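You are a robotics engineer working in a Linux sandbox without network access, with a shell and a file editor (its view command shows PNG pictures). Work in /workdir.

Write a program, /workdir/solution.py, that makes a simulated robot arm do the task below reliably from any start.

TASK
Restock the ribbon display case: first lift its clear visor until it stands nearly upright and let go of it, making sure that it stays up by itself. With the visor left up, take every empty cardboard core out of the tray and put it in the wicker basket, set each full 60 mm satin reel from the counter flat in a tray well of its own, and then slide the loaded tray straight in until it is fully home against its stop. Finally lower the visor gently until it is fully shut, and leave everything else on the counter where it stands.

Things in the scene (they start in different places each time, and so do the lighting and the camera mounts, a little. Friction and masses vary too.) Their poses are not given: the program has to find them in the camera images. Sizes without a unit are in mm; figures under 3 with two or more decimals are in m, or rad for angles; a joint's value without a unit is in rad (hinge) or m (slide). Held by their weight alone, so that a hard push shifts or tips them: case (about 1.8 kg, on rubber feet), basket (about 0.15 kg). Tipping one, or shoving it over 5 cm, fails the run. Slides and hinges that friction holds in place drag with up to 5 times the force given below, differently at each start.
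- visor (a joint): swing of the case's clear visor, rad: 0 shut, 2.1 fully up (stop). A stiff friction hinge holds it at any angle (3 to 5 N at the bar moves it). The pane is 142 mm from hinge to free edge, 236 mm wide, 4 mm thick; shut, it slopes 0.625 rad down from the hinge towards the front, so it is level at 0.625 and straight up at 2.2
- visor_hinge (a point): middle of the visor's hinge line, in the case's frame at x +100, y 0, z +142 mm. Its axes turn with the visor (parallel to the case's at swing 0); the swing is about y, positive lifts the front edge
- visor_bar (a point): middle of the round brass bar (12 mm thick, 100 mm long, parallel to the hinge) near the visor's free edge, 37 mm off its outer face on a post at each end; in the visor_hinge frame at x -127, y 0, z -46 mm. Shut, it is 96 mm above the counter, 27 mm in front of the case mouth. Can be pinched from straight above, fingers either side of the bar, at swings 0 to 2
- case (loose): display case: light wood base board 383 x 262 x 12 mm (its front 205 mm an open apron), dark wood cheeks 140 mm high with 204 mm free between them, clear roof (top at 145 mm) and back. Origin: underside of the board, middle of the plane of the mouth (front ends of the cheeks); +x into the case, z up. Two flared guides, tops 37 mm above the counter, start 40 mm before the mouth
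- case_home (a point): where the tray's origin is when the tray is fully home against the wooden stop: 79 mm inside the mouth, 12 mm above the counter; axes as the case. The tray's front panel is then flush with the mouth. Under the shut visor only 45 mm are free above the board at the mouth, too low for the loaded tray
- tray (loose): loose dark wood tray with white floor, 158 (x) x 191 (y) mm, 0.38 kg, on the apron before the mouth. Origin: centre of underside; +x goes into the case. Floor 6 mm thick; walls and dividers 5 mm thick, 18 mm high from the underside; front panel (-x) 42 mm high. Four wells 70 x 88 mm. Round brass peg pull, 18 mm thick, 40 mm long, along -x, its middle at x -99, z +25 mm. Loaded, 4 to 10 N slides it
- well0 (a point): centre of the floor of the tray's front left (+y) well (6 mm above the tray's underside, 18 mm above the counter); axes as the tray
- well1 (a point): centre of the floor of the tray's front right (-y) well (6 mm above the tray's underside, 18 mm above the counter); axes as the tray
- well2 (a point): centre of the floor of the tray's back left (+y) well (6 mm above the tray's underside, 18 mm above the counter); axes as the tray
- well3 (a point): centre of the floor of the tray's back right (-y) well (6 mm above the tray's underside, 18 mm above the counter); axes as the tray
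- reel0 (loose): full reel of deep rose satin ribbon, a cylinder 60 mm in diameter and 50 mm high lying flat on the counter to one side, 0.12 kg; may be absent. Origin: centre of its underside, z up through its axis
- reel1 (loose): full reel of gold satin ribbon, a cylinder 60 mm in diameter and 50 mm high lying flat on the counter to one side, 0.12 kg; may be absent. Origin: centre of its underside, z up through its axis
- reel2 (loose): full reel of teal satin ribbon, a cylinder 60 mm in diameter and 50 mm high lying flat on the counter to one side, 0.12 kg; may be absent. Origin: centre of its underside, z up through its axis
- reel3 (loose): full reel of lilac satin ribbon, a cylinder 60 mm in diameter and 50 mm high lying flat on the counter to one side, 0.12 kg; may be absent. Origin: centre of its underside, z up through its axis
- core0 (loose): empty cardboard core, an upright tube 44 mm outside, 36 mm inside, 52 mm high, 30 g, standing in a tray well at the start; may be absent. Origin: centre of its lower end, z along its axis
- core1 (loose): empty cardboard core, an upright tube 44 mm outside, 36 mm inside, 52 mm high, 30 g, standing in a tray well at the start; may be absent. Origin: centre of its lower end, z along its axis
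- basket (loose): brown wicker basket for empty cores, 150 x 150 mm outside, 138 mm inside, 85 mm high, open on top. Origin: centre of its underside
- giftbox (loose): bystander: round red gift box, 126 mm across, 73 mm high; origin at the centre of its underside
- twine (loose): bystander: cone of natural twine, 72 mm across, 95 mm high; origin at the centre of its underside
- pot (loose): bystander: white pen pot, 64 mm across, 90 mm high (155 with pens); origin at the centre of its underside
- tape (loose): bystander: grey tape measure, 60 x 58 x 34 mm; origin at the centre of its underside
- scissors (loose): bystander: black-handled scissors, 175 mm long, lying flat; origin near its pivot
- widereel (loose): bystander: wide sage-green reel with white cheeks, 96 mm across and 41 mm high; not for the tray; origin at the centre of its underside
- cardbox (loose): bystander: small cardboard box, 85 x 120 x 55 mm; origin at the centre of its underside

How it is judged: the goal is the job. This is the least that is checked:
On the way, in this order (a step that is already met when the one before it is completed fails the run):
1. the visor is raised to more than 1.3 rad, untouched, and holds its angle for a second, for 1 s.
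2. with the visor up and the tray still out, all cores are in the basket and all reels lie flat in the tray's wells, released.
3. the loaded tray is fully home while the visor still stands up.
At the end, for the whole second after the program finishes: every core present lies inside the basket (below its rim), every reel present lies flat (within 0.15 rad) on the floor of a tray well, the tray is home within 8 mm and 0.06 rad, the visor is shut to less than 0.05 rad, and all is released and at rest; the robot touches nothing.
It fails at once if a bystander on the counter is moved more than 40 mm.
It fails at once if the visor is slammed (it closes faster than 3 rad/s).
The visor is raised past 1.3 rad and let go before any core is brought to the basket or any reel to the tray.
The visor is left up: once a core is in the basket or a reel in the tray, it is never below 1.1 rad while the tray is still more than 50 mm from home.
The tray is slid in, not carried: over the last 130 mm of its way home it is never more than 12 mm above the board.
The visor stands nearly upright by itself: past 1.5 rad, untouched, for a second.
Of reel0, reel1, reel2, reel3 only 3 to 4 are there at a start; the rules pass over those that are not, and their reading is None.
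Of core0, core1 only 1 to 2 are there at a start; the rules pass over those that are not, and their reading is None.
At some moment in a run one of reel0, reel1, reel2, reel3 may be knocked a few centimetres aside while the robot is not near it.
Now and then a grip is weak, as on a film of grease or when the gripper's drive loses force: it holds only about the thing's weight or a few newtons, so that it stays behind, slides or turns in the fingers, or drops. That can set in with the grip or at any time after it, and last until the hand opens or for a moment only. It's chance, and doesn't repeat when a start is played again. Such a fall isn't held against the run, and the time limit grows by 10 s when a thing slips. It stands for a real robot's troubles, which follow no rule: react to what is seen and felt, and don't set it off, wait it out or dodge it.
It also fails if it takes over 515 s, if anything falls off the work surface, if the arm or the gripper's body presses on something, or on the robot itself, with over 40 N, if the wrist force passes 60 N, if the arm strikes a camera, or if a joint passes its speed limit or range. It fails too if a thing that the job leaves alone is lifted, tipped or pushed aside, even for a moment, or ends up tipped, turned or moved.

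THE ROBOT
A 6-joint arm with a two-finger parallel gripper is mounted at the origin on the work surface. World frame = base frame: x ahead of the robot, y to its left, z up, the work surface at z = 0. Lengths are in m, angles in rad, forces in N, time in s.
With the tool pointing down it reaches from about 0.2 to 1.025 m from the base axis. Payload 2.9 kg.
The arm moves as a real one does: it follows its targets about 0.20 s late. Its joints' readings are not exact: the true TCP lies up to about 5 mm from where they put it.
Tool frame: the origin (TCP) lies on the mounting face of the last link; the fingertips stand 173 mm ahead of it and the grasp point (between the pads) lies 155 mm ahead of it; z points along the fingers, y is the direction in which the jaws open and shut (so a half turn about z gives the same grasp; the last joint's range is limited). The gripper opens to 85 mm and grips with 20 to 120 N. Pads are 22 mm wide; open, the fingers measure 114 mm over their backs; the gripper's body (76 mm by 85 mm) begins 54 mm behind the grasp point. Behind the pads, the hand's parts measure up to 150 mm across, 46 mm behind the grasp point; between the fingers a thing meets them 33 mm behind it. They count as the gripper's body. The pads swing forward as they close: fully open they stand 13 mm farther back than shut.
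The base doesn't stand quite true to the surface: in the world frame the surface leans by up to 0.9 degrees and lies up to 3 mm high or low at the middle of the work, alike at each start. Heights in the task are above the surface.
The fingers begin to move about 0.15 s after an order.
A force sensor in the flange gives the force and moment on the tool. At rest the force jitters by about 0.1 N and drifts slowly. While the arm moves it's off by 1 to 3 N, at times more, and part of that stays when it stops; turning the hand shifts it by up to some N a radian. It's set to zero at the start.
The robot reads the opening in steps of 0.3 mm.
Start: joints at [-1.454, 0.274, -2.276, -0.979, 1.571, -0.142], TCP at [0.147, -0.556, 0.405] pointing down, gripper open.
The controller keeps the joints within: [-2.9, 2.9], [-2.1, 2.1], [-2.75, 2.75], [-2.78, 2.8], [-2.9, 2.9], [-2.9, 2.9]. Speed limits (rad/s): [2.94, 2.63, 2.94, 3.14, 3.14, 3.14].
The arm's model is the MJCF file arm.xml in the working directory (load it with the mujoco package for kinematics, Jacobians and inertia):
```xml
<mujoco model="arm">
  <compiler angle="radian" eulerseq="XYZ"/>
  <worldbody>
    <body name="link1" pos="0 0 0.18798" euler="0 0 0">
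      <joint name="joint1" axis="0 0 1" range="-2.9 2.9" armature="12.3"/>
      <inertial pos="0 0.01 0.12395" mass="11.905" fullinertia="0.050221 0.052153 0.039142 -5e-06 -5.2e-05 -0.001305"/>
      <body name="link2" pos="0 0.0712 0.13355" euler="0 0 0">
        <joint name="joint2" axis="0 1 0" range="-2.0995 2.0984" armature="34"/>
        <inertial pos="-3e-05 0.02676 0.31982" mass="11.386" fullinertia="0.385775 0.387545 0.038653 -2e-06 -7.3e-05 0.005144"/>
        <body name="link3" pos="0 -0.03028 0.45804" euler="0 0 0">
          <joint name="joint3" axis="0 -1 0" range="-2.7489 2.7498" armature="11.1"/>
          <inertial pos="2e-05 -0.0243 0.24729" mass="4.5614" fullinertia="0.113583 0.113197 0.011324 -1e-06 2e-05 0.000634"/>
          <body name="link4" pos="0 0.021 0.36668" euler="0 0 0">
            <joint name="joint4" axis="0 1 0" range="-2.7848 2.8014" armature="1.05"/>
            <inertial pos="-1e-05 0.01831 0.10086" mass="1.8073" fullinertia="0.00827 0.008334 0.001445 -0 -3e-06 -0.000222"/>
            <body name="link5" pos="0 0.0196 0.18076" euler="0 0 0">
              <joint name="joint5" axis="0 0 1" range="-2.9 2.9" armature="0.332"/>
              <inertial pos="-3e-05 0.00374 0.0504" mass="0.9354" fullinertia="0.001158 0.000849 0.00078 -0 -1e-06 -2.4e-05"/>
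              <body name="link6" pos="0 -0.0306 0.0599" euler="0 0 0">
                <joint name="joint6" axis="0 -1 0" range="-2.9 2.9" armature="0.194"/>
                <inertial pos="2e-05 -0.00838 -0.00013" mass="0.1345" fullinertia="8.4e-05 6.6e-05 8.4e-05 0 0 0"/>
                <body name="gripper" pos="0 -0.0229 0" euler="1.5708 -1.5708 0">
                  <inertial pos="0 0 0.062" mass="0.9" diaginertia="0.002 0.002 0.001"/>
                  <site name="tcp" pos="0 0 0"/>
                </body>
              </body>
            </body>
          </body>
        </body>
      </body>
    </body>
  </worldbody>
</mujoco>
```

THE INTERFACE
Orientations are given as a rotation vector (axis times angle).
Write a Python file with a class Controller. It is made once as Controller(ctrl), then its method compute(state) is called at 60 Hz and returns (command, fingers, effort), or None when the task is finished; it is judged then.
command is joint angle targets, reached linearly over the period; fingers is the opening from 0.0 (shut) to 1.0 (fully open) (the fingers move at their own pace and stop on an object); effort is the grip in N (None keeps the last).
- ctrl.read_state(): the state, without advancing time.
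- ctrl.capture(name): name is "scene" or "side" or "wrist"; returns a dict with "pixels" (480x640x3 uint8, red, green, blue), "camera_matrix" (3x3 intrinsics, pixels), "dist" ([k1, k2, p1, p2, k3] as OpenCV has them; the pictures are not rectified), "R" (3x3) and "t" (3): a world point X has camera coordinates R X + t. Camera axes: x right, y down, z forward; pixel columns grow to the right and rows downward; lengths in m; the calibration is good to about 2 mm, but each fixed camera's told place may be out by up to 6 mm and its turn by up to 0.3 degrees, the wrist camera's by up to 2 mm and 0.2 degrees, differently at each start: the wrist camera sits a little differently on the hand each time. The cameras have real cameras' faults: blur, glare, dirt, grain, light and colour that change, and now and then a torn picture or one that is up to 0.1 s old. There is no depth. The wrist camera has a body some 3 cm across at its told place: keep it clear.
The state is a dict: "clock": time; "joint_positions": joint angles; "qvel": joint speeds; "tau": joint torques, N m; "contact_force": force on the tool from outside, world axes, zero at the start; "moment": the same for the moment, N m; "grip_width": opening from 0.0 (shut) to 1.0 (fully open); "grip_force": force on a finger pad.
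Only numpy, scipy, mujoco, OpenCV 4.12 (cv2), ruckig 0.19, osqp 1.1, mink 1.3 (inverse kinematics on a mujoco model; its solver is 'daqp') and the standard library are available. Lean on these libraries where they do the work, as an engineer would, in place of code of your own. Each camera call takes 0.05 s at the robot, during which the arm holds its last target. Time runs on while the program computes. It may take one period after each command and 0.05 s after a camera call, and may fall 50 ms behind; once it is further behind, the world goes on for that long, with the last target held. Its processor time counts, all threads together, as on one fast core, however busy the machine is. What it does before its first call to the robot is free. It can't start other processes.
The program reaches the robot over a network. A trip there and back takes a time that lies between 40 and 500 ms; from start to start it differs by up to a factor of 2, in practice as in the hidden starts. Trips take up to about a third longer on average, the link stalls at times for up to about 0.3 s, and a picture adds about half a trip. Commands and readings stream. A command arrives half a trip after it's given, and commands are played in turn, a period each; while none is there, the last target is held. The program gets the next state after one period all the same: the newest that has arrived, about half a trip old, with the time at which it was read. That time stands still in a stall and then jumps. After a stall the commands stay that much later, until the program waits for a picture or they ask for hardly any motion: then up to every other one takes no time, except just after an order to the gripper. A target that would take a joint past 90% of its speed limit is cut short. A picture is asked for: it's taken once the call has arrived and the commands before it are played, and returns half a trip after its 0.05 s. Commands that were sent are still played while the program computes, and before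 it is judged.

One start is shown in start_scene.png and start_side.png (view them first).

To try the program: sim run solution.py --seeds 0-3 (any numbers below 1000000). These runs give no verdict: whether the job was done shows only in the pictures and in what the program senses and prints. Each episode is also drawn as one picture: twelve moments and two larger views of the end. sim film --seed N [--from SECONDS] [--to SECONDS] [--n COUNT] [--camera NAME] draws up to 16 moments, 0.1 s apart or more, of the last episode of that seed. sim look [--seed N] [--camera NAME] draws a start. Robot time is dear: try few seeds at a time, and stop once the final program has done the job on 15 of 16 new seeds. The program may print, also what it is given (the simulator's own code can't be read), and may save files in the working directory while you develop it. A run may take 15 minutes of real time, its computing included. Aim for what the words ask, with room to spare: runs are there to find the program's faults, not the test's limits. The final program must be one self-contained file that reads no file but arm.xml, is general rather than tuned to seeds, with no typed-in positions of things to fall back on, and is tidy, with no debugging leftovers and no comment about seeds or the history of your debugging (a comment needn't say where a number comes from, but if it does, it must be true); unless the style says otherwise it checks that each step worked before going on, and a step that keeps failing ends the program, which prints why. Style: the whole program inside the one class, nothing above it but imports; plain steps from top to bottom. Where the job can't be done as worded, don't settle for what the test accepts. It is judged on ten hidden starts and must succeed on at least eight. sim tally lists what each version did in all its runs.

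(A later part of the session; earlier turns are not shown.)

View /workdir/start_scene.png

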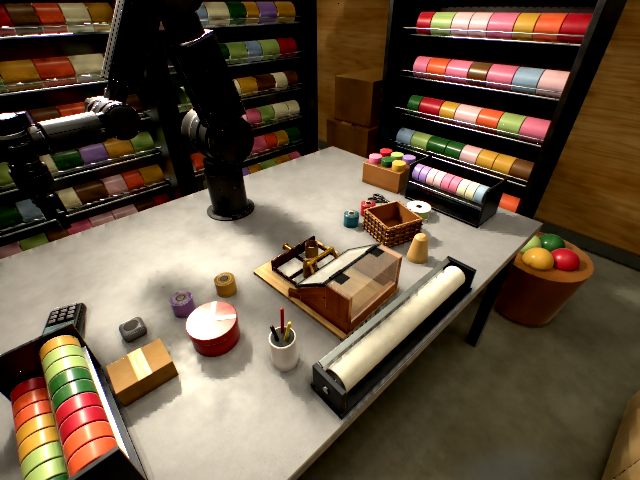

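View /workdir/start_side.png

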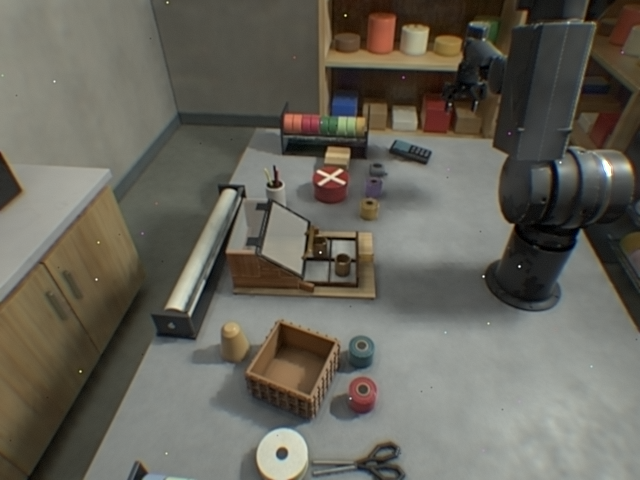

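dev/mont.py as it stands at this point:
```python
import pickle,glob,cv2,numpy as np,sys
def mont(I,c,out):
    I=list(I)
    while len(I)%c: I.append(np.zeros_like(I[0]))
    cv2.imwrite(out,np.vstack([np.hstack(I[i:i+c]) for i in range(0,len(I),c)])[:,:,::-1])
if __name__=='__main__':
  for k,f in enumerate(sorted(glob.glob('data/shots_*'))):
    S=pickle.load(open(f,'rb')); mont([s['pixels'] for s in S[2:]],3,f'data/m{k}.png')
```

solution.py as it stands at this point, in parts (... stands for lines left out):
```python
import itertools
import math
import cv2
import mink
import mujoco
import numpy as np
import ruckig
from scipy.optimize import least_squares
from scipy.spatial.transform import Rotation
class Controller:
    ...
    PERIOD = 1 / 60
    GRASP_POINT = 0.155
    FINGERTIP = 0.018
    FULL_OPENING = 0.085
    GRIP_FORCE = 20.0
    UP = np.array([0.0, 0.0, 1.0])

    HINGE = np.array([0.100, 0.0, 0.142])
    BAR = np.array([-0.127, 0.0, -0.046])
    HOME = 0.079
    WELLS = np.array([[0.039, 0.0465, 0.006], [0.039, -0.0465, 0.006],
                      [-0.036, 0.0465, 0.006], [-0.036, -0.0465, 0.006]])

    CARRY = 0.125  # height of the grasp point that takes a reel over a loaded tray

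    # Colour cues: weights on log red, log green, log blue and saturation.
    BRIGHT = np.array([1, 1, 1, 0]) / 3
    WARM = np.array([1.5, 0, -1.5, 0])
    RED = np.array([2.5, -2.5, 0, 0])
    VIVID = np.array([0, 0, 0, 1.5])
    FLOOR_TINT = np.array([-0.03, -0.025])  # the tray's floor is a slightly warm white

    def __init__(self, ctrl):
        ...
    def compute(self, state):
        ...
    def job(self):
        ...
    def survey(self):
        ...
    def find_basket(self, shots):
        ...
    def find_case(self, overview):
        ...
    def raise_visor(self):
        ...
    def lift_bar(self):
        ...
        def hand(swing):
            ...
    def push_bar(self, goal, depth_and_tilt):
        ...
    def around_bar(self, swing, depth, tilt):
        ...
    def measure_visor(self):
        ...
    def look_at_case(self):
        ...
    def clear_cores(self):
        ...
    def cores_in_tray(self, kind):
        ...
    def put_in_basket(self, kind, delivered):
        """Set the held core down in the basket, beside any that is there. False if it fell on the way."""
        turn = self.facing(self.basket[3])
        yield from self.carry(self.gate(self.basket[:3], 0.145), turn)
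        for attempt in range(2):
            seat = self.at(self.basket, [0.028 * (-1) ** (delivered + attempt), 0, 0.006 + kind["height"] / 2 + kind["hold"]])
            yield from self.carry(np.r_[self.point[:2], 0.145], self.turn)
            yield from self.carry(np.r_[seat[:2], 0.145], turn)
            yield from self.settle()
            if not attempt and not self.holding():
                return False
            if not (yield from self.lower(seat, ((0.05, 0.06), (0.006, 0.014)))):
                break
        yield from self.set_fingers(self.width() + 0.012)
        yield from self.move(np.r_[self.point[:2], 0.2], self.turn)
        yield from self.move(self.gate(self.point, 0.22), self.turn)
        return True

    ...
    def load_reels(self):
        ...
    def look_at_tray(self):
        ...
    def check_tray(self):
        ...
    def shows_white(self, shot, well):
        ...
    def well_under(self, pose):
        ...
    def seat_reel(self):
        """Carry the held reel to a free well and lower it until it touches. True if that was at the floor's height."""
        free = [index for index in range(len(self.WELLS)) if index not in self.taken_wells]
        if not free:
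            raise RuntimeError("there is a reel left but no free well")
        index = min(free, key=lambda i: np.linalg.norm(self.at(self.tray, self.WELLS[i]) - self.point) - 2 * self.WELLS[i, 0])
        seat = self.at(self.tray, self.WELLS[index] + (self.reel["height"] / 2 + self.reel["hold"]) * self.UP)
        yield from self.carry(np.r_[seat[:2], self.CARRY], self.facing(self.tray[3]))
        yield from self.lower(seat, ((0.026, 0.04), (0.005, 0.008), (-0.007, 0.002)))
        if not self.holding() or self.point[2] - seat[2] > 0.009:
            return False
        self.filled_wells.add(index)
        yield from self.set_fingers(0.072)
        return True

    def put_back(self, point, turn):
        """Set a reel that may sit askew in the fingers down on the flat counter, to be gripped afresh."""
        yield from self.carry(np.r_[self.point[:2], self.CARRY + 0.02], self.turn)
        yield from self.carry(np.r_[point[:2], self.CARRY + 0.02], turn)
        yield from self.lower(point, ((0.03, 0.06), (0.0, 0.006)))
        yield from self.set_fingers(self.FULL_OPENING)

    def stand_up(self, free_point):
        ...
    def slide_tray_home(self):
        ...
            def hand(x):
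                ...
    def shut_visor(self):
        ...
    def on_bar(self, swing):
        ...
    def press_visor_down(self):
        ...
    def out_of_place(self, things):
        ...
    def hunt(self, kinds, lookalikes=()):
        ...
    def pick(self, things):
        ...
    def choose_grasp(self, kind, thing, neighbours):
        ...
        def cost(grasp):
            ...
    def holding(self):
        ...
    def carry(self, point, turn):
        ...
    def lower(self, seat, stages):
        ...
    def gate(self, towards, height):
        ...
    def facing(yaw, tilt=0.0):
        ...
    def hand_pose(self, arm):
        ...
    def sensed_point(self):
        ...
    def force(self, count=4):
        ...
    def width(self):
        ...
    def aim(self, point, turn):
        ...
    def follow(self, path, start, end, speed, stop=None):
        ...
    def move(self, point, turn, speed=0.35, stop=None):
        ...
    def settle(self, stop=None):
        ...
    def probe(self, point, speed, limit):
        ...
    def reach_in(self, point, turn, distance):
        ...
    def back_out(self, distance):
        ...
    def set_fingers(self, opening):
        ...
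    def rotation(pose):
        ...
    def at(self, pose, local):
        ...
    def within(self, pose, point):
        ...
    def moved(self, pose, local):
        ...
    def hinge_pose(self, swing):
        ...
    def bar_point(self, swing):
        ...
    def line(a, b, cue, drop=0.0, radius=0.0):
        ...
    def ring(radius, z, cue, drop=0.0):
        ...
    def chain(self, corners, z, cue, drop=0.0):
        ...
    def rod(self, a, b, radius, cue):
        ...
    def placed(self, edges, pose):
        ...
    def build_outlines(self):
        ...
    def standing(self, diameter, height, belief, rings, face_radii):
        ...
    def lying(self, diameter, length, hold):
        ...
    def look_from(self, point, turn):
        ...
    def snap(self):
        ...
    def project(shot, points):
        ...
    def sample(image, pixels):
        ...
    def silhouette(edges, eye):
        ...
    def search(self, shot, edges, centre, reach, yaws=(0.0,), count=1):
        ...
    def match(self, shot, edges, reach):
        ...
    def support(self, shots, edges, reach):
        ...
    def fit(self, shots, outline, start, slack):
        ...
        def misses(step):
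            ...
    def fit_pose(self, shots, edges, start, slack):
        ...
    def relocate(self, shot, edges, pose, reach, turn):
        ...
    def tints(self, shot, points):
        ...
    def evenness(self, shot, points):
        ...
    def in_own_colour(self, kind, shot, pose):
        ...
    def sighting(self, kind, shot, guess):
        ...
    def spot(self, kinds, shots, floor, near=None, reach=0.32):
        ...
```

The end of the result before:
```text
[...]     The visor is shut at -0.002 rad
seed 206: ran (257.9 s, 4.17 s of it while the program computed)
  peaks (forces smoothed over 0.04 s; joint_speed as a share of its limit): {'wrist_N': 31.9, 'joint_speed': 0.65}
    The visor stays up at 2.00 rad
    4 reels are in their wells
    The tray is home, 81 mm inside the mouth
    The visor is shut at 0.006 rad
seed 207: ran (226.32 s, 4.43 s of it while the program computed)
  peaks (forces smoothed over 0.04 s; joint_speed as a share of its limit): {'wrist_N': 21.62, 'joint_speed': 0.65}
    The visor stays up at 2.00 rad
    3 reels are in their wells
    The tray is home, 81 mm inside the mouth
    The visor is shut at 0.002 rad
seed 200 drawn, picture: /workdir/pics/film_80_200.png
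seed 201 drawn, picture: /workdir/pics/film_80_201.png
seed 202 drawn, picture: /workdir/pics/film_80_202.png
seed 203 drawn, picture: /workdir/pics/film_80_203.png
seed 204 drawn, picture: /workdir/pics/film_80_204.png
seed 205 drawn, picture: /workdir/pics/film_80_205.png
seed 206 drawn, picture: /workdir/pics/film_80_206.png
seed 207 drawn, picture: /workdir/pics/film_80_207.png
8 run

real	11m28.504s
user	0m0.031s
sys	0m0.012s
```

```bash
cd /workdir && sim tally | tail -1; sim film --seed 204 --from 60 --to 285 --n 16 --camera wrist
```

View /workdir/pics/film_80_204.png

```text
version 20, solution.py as it stands: 8 runs, on seeds 200-207; peak wrist force 52 N, highest fall 6 mm, largest shift of a thing to be left alone 0 mm
picture: /workdir/pics/part_2_204.png
```

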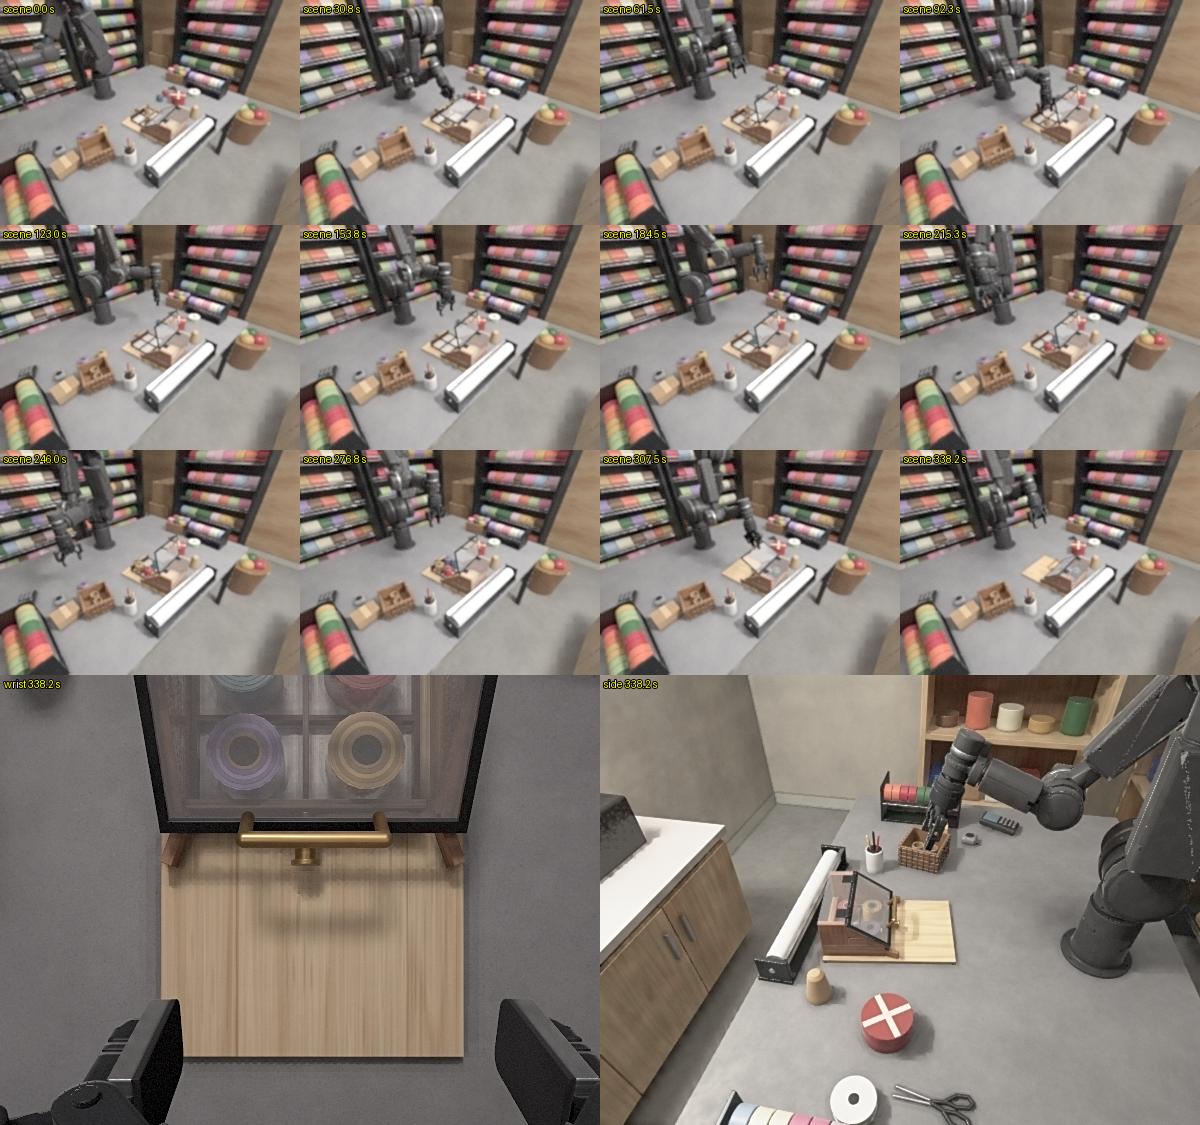

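View /workdir/pics/part_2_204.png

```bash
cd /workdir && md5sum solution.py && sim film --seed 204 --from 118 --to 160 --n 16 --camera wrist
```

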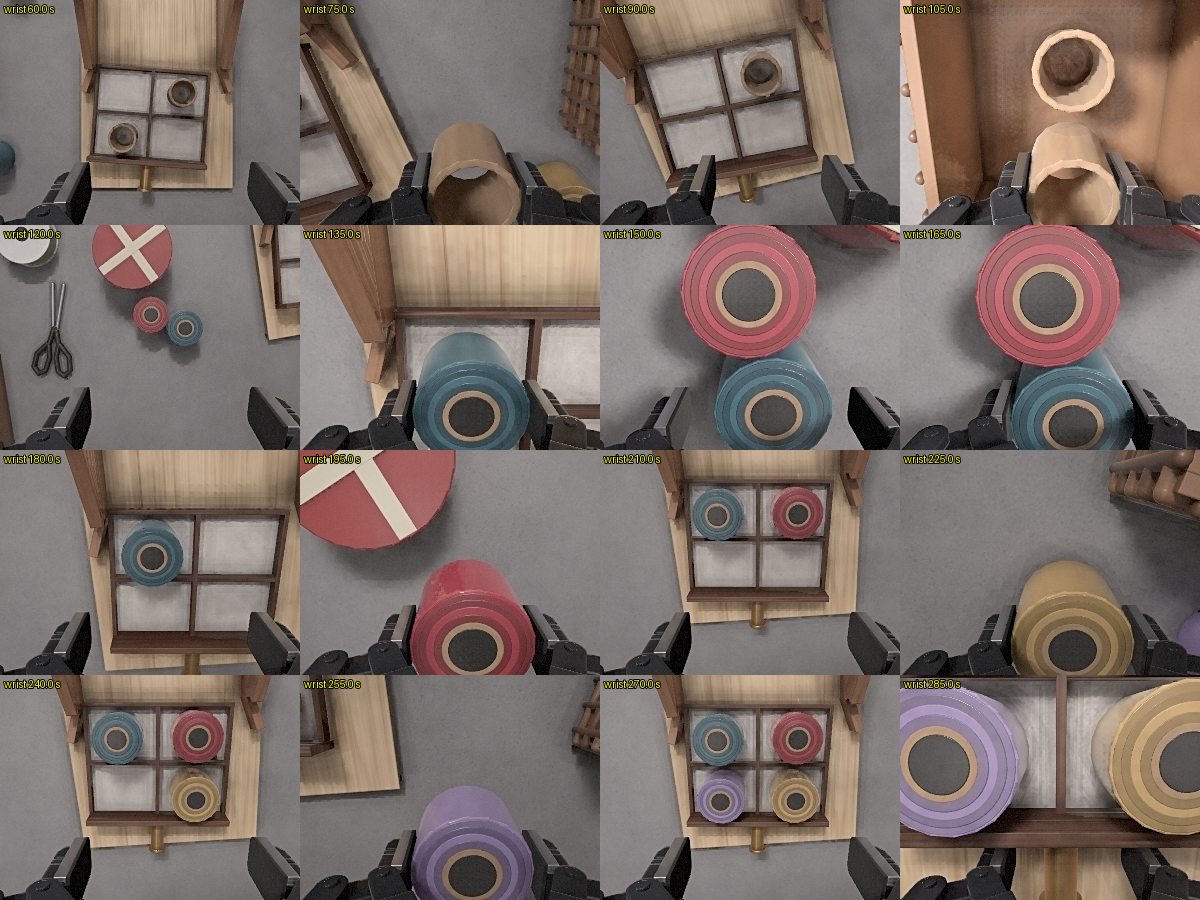

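```text
46dd26bfbcd291b1e443b8616a3c6789  solution.py
picture: /workdir/pics/part_3_204.png
```

View /workdir/pics/part_3_204.png

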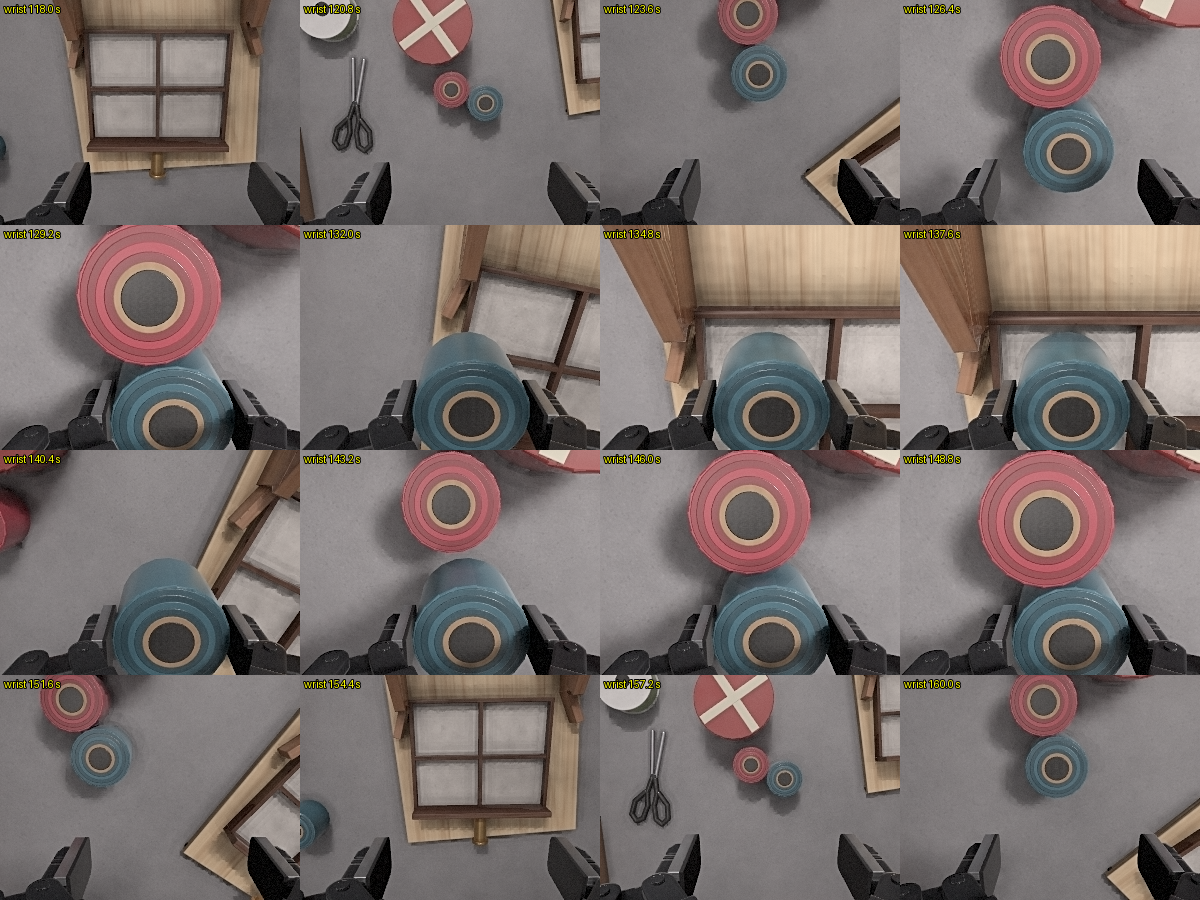

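```bash
cd /workdir && python - <<'E'
s=open('dev/master.py').read()
def rep(a,b):
    global s
    assert s.count(a)==1,(a,s.count(a)); s=s.replace(a,b)
rep("((0.026, 0.04), (0.005, 0.008), (-0.007, 0.002))","((self.SAG, 0.04), (-0.007, self.TOUCH_SPEED))")
rep("((0.03, 0.06), (0.0, 0.006))","((self.SAG, 0.04), (0.0, self.TOUCH_SPEED))")
rep("((0.05, 0.06), (0.006, 0.014))","((0.055, 0.06), (self.SAG, 0.012), (0.008, self.TOUCH_SPEED))")
rep("over a loaded tray\n","""over a loaded tray
    SAG = 0.027  # a thing that has slid in the fingers may hang this much lower
    TOUCH_SPEED = 0.0022  # the arm is stiff and stops late, so contact must be made slowly
""")
open('dev/master.py','w').write(s)
E
grep -v '#DEV' dev/master.py > solution.py; python -m pyflakes solution.py; md5sum solution.py; time sim run solution.py --seeds 300-307 | grep -v "printed:"
```

```text
6d32413c6d69a5e6e9d590bb66ac5b61  solution.py
seed 300: ran (310.97 s, 4.31 s of it while the program computed)
  peaks (forces smoothed over 0.04 s; joint_speed as a share of its limit): {'wrist_N': 27.26, 'joint_speed': 0.65}
    The visor stays up at 1.96 rad
    The cores are in the basket
    4 reels are in their wells
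    The tray is home, 81 mm inside the mouth
    The visor is shut at -0.002 rad
seed 301: ran (332.96 s, 4.61 s of it while the program computed)
  peaks (forces smoothed over 0.04 s; joint_speed as a share of its limit): {'wrist_N': 26.33, 'joint_speed': 0.65}
    The visor stays up at 1.94 rad
    The cores are in the basket
    4 reels are in their wells
    The tray is home, 80 mm inside the mouth
    The visor is shut at 0.002 rad
seed 302: ran (309.07 s, 4.17 s of it while the program computed)
  peaks (forces smoothed over 0.04 s; joint_speed as a share of its limit): {'wrist_N': 33.45, 'joint_speed': 0.65}
    The visor stays up at 2.00 rad
    The cores are in the basket
    4 reels are in their wells
    The tray is home, 81 mm inside the mouth
    The visor is shut at 0.003 rad
seed 303: ran (299.92 s, 4.56 s of it while the program computed)
  peaks (forces smoothed over 0.04 s; joint_speed as a share of its limit): {'wrist_N': 24.01, 'joint_speed': 0.64}
    The visor stays up at 2.00 rad
    The cores are in the basket
    3 reels are in their wells
    The tray is home, 81 mm inside the mouth
    The visor is shut at -0.003 rad
seed 304: ran (327.92 s, 4.31 s of it while the program computed)
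  peaks (forces smoothed over 0.04 s; joint_speed as a share of its limit): {'wrist_N': 26.0, 'joint_speed': 0.65}
    The visor stays up at 1.99 rad
    The cores are in the basket
    4 reels are in their wells
    The tray is home, 81 mm inside the mouth
    The visor is shut at -0.001 rad
seed 305: ran (301.17 s, 4.61 s of it while the program computed)
  peaks (forces smoothed over 0.04 s; joint_speed as a share of its limit): {'wrist_N': 27.13, 'joint_speed': 0.65}
    The visor stays up at 2.00 rad
    The cores are in the basket
    4 reels are in their wells
    The tray is home, 81 mm inside the mouth
    The visor is shut at 0.005 rad
seed 306: ran (270.7 s, 4.05 s of it while the program computed)
  peaks (forces smoothed over 0.04 s; joint_speed as a share of its limit): {'wrist_N': 34.03, 'joint_speed': 0.65}
    The visor stays up at 2.00 rad
    The cores are in the basket
    3 reels are in their wells
    The tray is home, 81 mm inside the mouth
    The visor is shut at 0.005 rad
seed 307: ran (260.67 s, 3.96 s of it while the program computed)
  peaks (forces smoothed over 0.04 s; joint_speed as a share of its limit): {'wrist_N': 27.48, 'joint_speed': 0.65}
    The visor stays up at 1.98 rad
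    The cores are in the basket
    3 reels are in their wells
    The tray is home, 81 mm inside the mouth
    The visor is shut at 0.003 rad
seed 300 drawn, picture: /workdir/pics/film_88_300.png
seed 301 drawn, picture: /workdir/pics/film_88_301.png
seed 302 drawn, picture: /workdir/pics/film_88_302.png
seed 303 drawn, picture: /workdir/pics/film_88_303.png
seed 304 drawn, picture: /workdir/pics/film_88_304.png
seed 305 drawn, picture: /workdir/pics/film_88_305.png
seed 306 drawn, picture: /workdir/pics/film_88_306.png
seed 307 drawn, picture: /workdir/pics/film_88_307.png
8 run

real	11m21.439s
user	0m0.032s
sys	0m0.003s
```

```bash
cd /workdir && time sim run solution.py --seeds 308-315 | grep -v "printed:"; sim tally | tail -4
python - <<'E'
import cv2,glob,numpy as np
for k,r in enumerate((range(300,308),range(308,316))):
    I=[]
    for n in r:
        im=cv2.imread(sorted(glob.glob(f'pics/film_*_{n}.png'))[-1])[675:]
        im=cv2.resize(im,(1000,375),interpolation=cv2.INTER_AREA); cv2.putText(im,str(n),(5,365),0,1,(0,255,255),2); I.append(im)
    cv2.imwrite(f'data/m{k}.png',np.vstack([np.hstack(I[i:i+2]) for i in range(0,8,2)]))
E
```

View /workdir/data/m0.png

View /workdir/data/m1.png

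```text
seed 308: ran (360.38 s, 4.89 s of it while the program computed)
  peaks (forces smoothed over 0.04 s; joint_speed as a share of its limit): {'wrist_N': 31.4, 'joint_speed': 0.65}
    The visor stays up at 1.84 rad
    The cores are in the basket
    4 reels are in their wells
    The tray is home, 81 mm inside the mouth
    The visor is shut at 0.003 rad
seed 309: ran (274.92 s, 3.62 s of it while the program computed)
  peaks (forces smoothed over 0.04 s; joint_speed as a share of its limit): {'wrist_N': 34.39, 'joint_speed': 0.65}
    The visor stays up at 2.00 rad
    The cores are in the basket
    3 reels are in their wells
    The tray is home, 82 mm inside the mouth
    The visor is shut at 0.005 rad
seed 310: ran (293.13 s, 4.54 s of it while the program computed)
  peaks (forces smoothed over 0.04 s; joint_speed as a share of its limit): {'wrist_N': 24.64, 'joint_speed': 0.65}
    The visor stays up at 2.00 rad
    The cores are in the basket
    3 reels are in their wells
    The tray is home, 81 mm inside the mouth
    The visor is shut at 0.004 rad
seed 311: ran (289.06 s, 4.42 s of it while the program computed)
  peaks (forces smoothed over 0.04 s; joint_speed as a share of its limit): {'wrist_N': 29.29, 'joint_speed': 0.65}
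    The visor stays up at 1.99 rad
    The cores are in the basket
    3 reels are in their wells
    The tray is home, 80 mm inside the mouth
    The visor is shut at 0.008 rad
seed 312: ran (272.84 s, 3.65 s of it while the program computed)
  peaks (forces smoothed over 0.04 s; joint_speed as a share of its limit): {'wrist_N': 33.22, 'joint_speed': 0.65}
    The visor stays up at 2.00 rad
    The cores are in the basket
    3 reels are in their wells
    The tray is home, 81 mm inside the mouth
    The visor is shut at 0.004 rad
seed 313: ran (298.57 s, 3.72 s of it while the program computed)
  peaks (forces smoothed over 0.04 s; joint_speed as a share of its limit): {'wrist_N': 29.56, 'joint_speed': 0.65}
    The visor stays up at 1.98 rad
    The cores are in the basket
    4 reels are in their wells
    The tray is home, 81 mm inside the mouth
    The visor is shut at -0.002 rad
seed 314: ran (303.06 s, 3.76 s of it while the program computed)
  peaks (forces smoothed over 0.04 s; joint_speed as a share of its limit): {'wrist_N': 23.11, 'joint_speed': 0.65}
    The visor stays up at 1.93 rad
    The cores are in the basket
    3 reels are in their wells
    The tray is home, 81 mm inside the mouth
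    The visor is shut at 0.003 rad
seed 315: ran (339.46 s, 4.68 s of it while the program computed)
  peaks (forces smoothed over 0.04 s; joint_speed as a share of its limit): {'wrist_N': 27.51, 'joint_speed': 0.65}
    The visor stays up at 2.00 rad
    The cores are in the basket
    4 reels are in their wells
    The tray is home, 81 mm inside the mouth
    The visor is shut at 0.002 rad
seed 308 drawn, picture: /workdir/pics/film_96_308.png
seed 309 drawn, picture: /workdir/pics/film_96_309.png
seed 310 drawn, picture: /workdir/pics/film_96_310.png
seed 311 drawn, picture: /workdir/pics/film_96_311.png
seed 312 drawn, picture: /workdir/pics/film_96_312.png
seed 313 drawn, picture: /workdir/pics/film_96_313.png
seed 314 drawn, picture: /workdir/pics/film_96_314.png
seed 315 drawn, picture: /workdir/pics/film_96_315.png
8 run
version 18, dev/dbg.py: 4 runs, on seeds 21-24; peak wrist force 24 N, highest fall 3 mm, largest shift of a thing to be left alone 0 mm
version 19, solution.py: 4 runs, on seeds 100-103; peak wrist force 30 N, highest fall 10 mm, largest shift of a thing to be left alone 0 mm
version 20, solution.py: 8 runs, on seeds 200-207; peak wrist force 52 N, highest fall 6 mm, largest shift of a thing to be left alone 0 mm
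version 21, solution.py as it stands: 16 runs, on seeds 300-315; peak wrist force 34 N, highest fall 14 mm, largest shift of a thing to be left alone 0 mm

real	18m32.036s
user	0m0.033s
sys	0m0.008s
```

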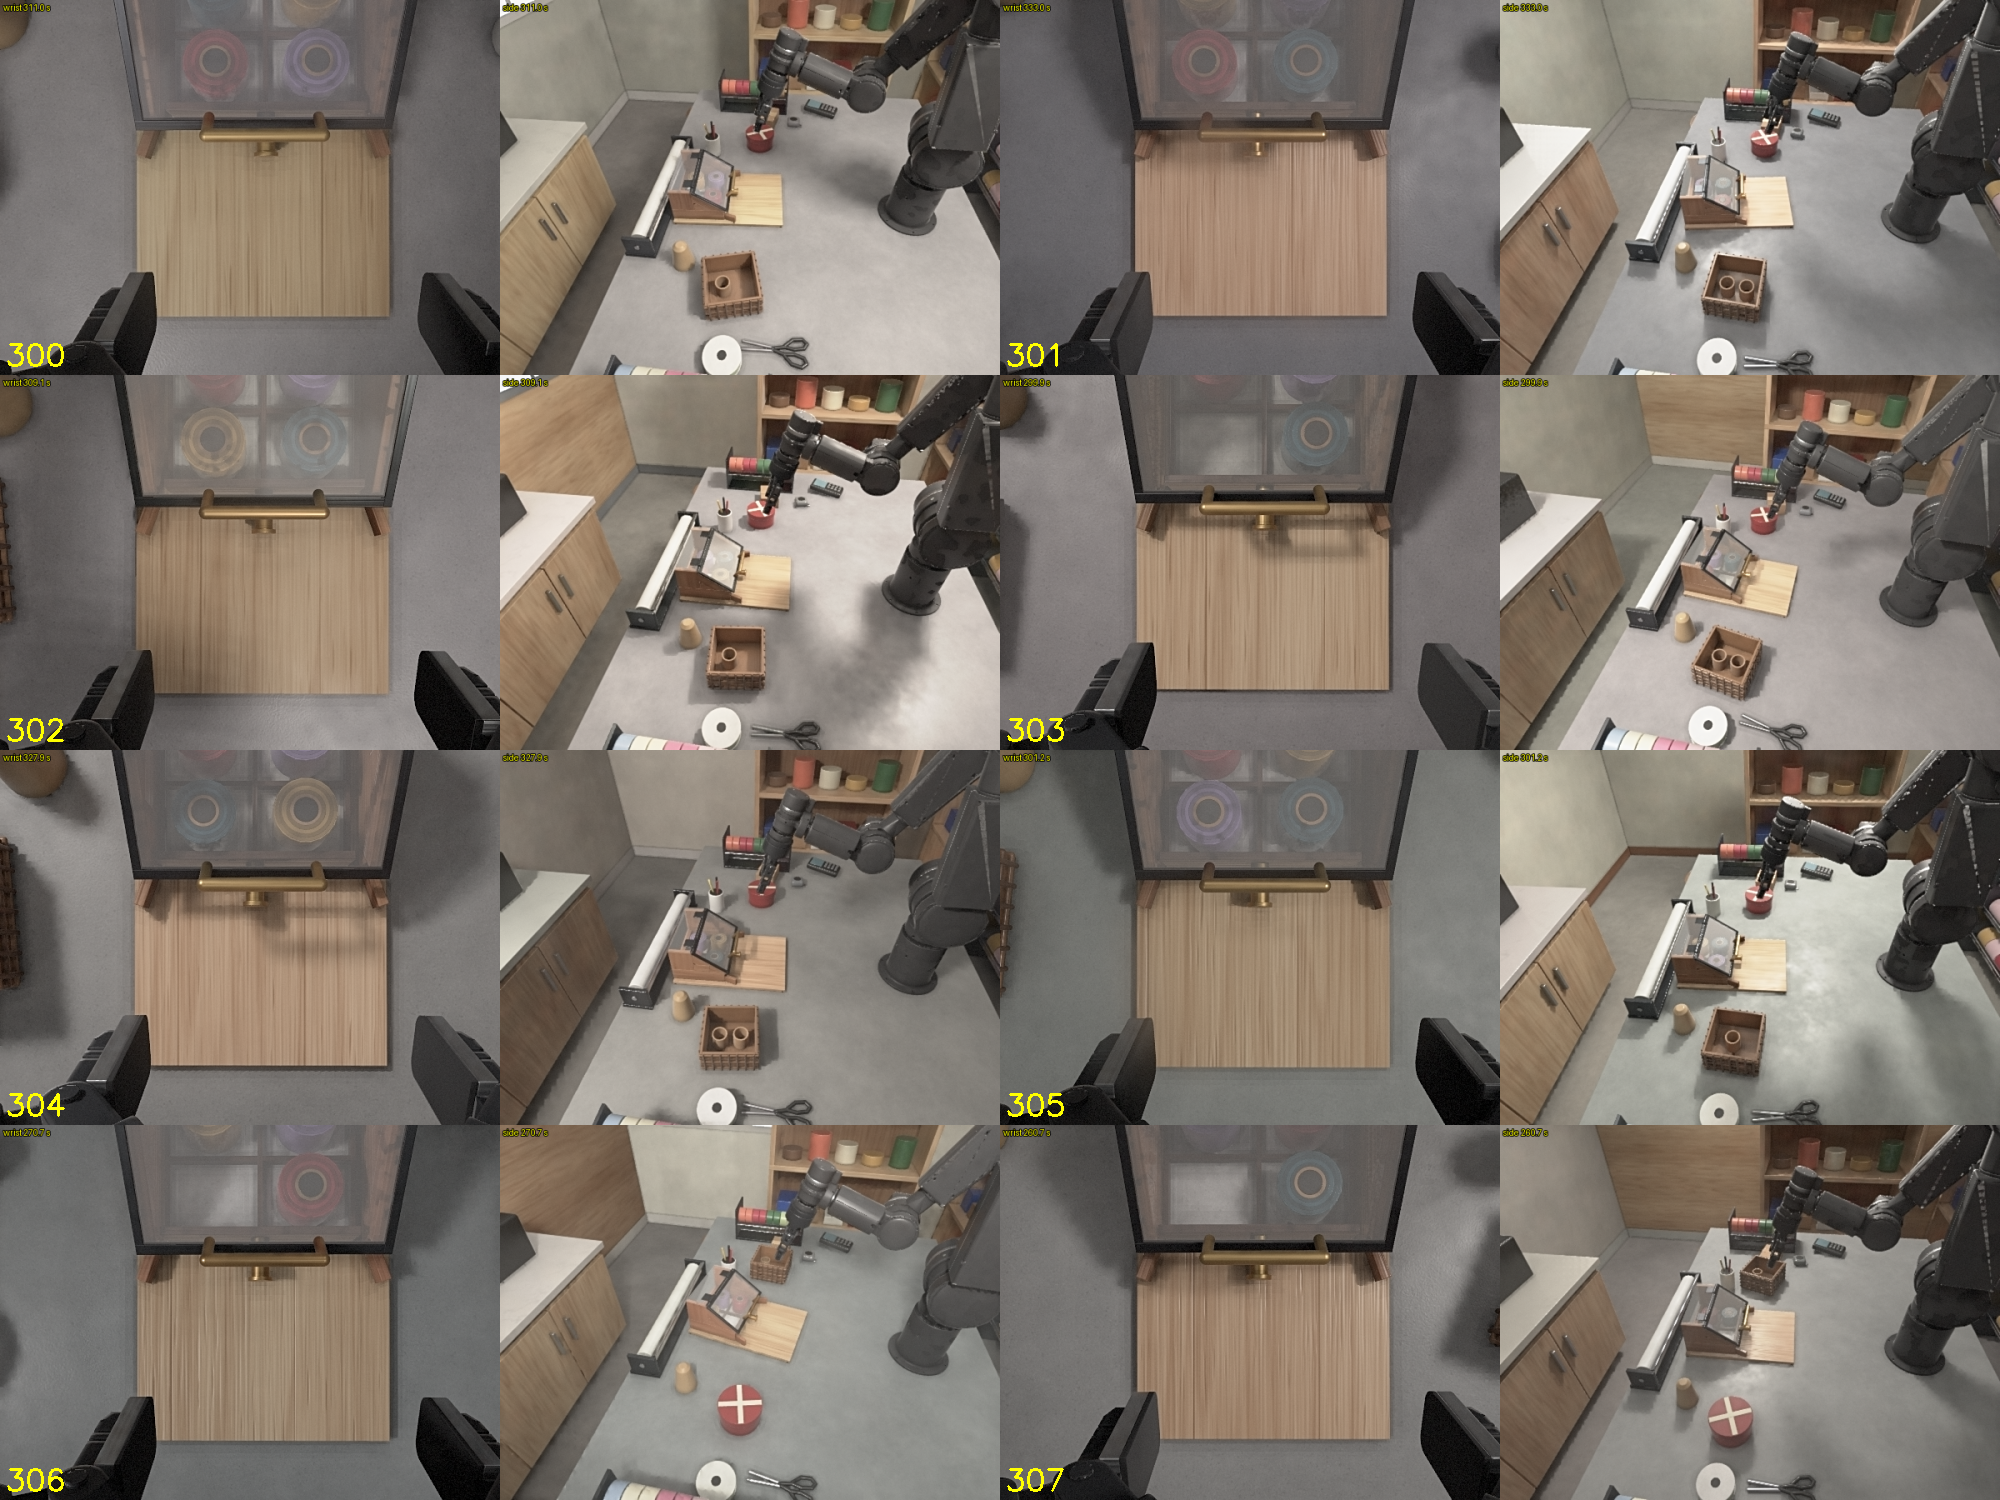

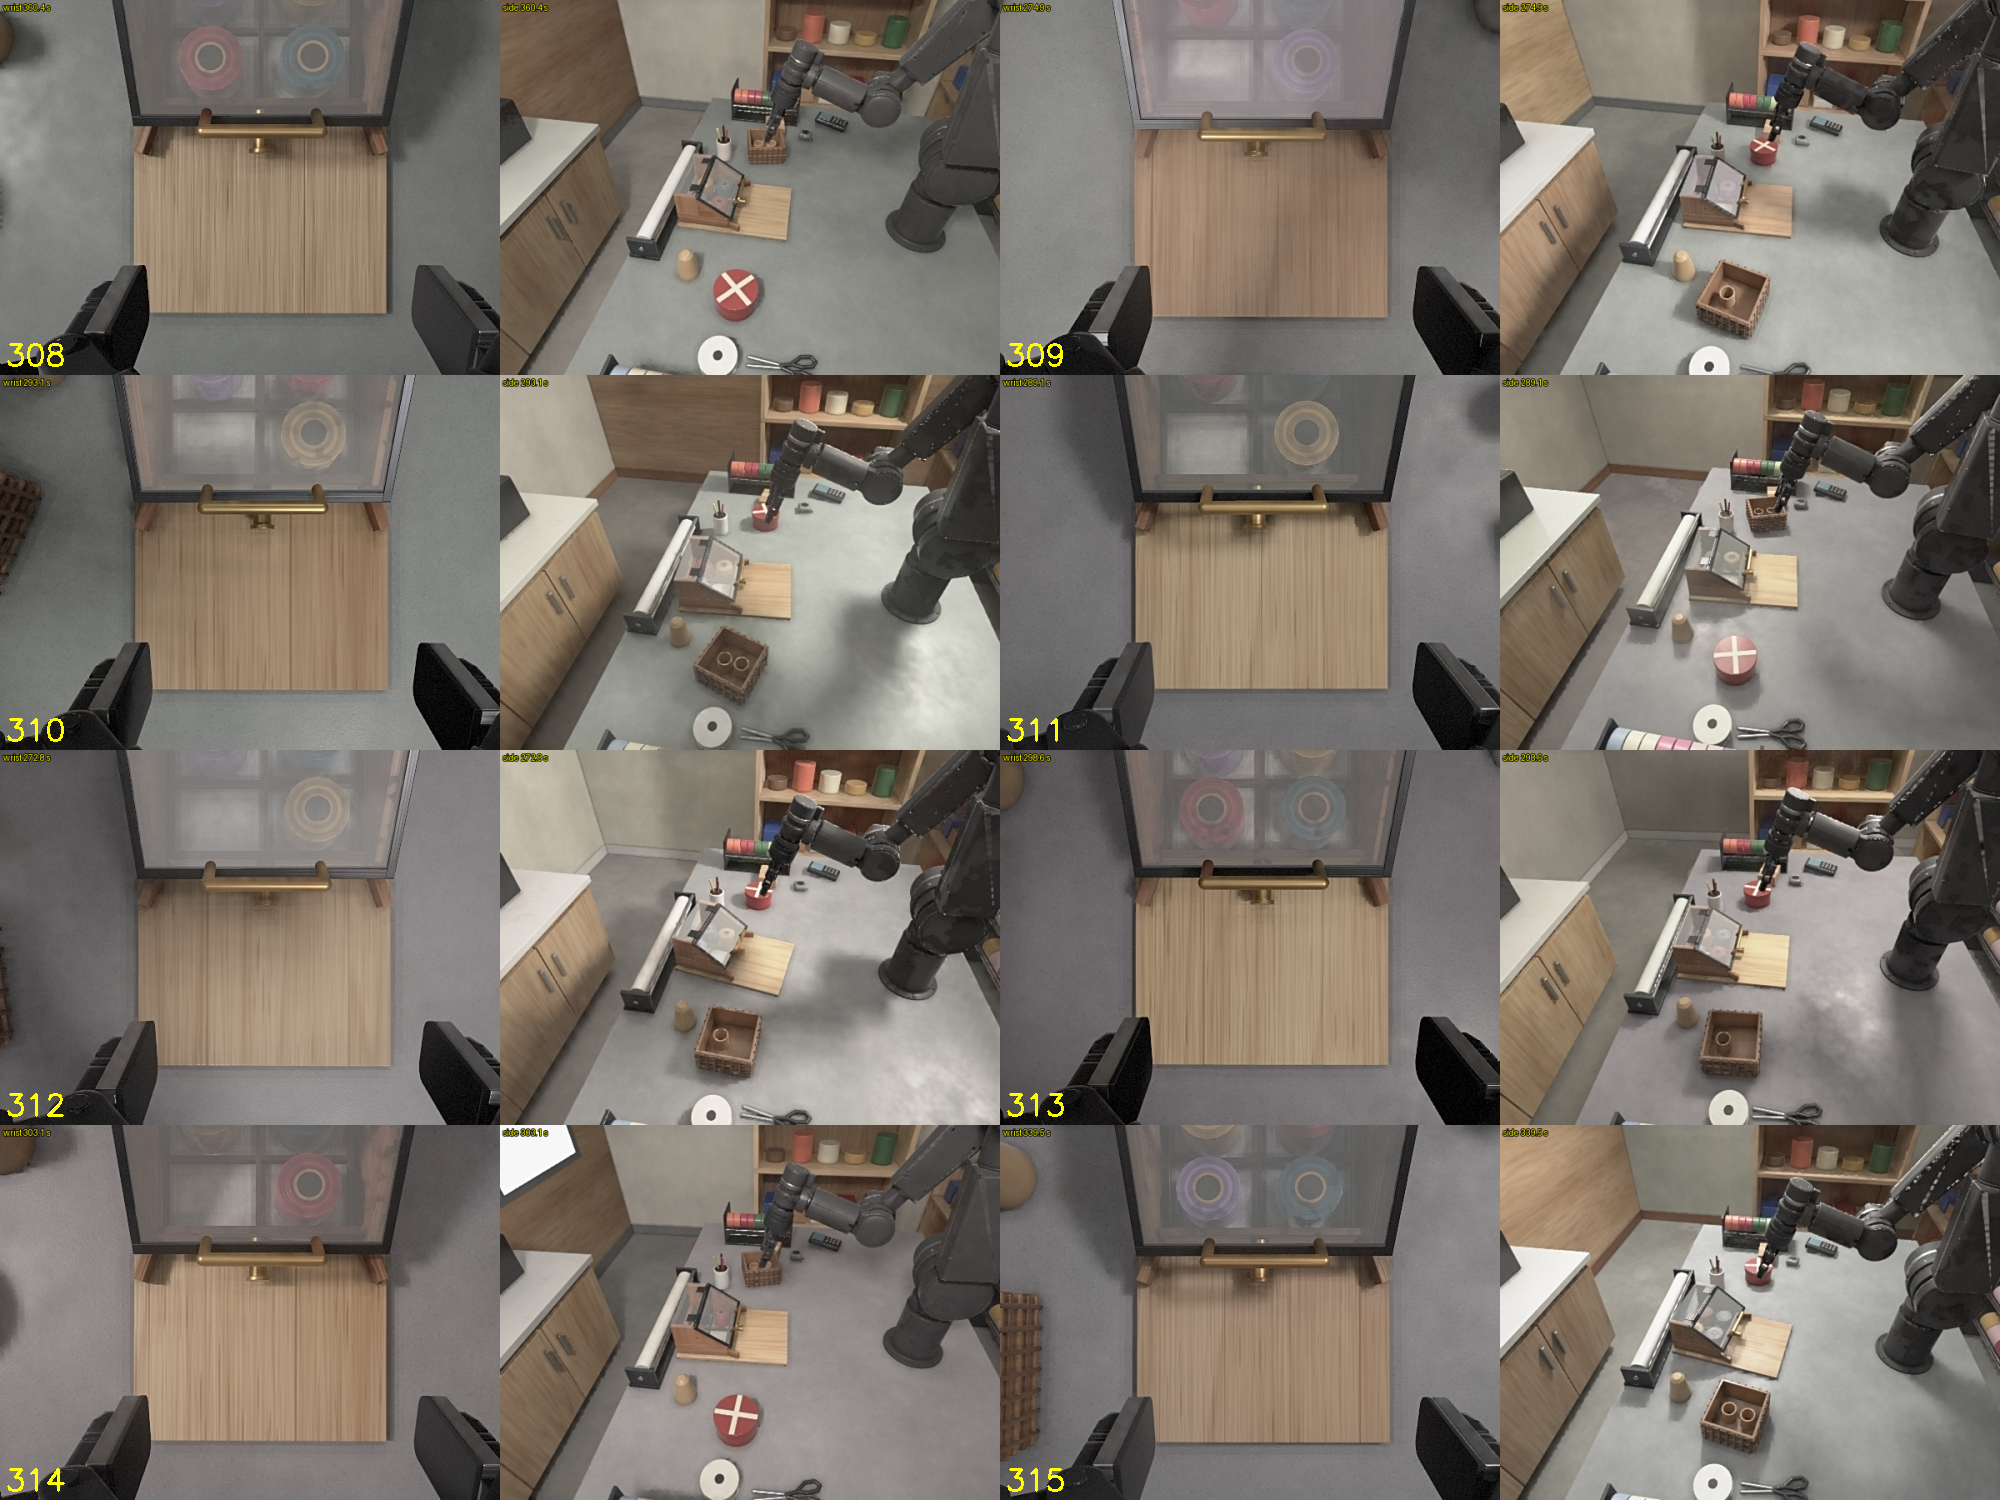

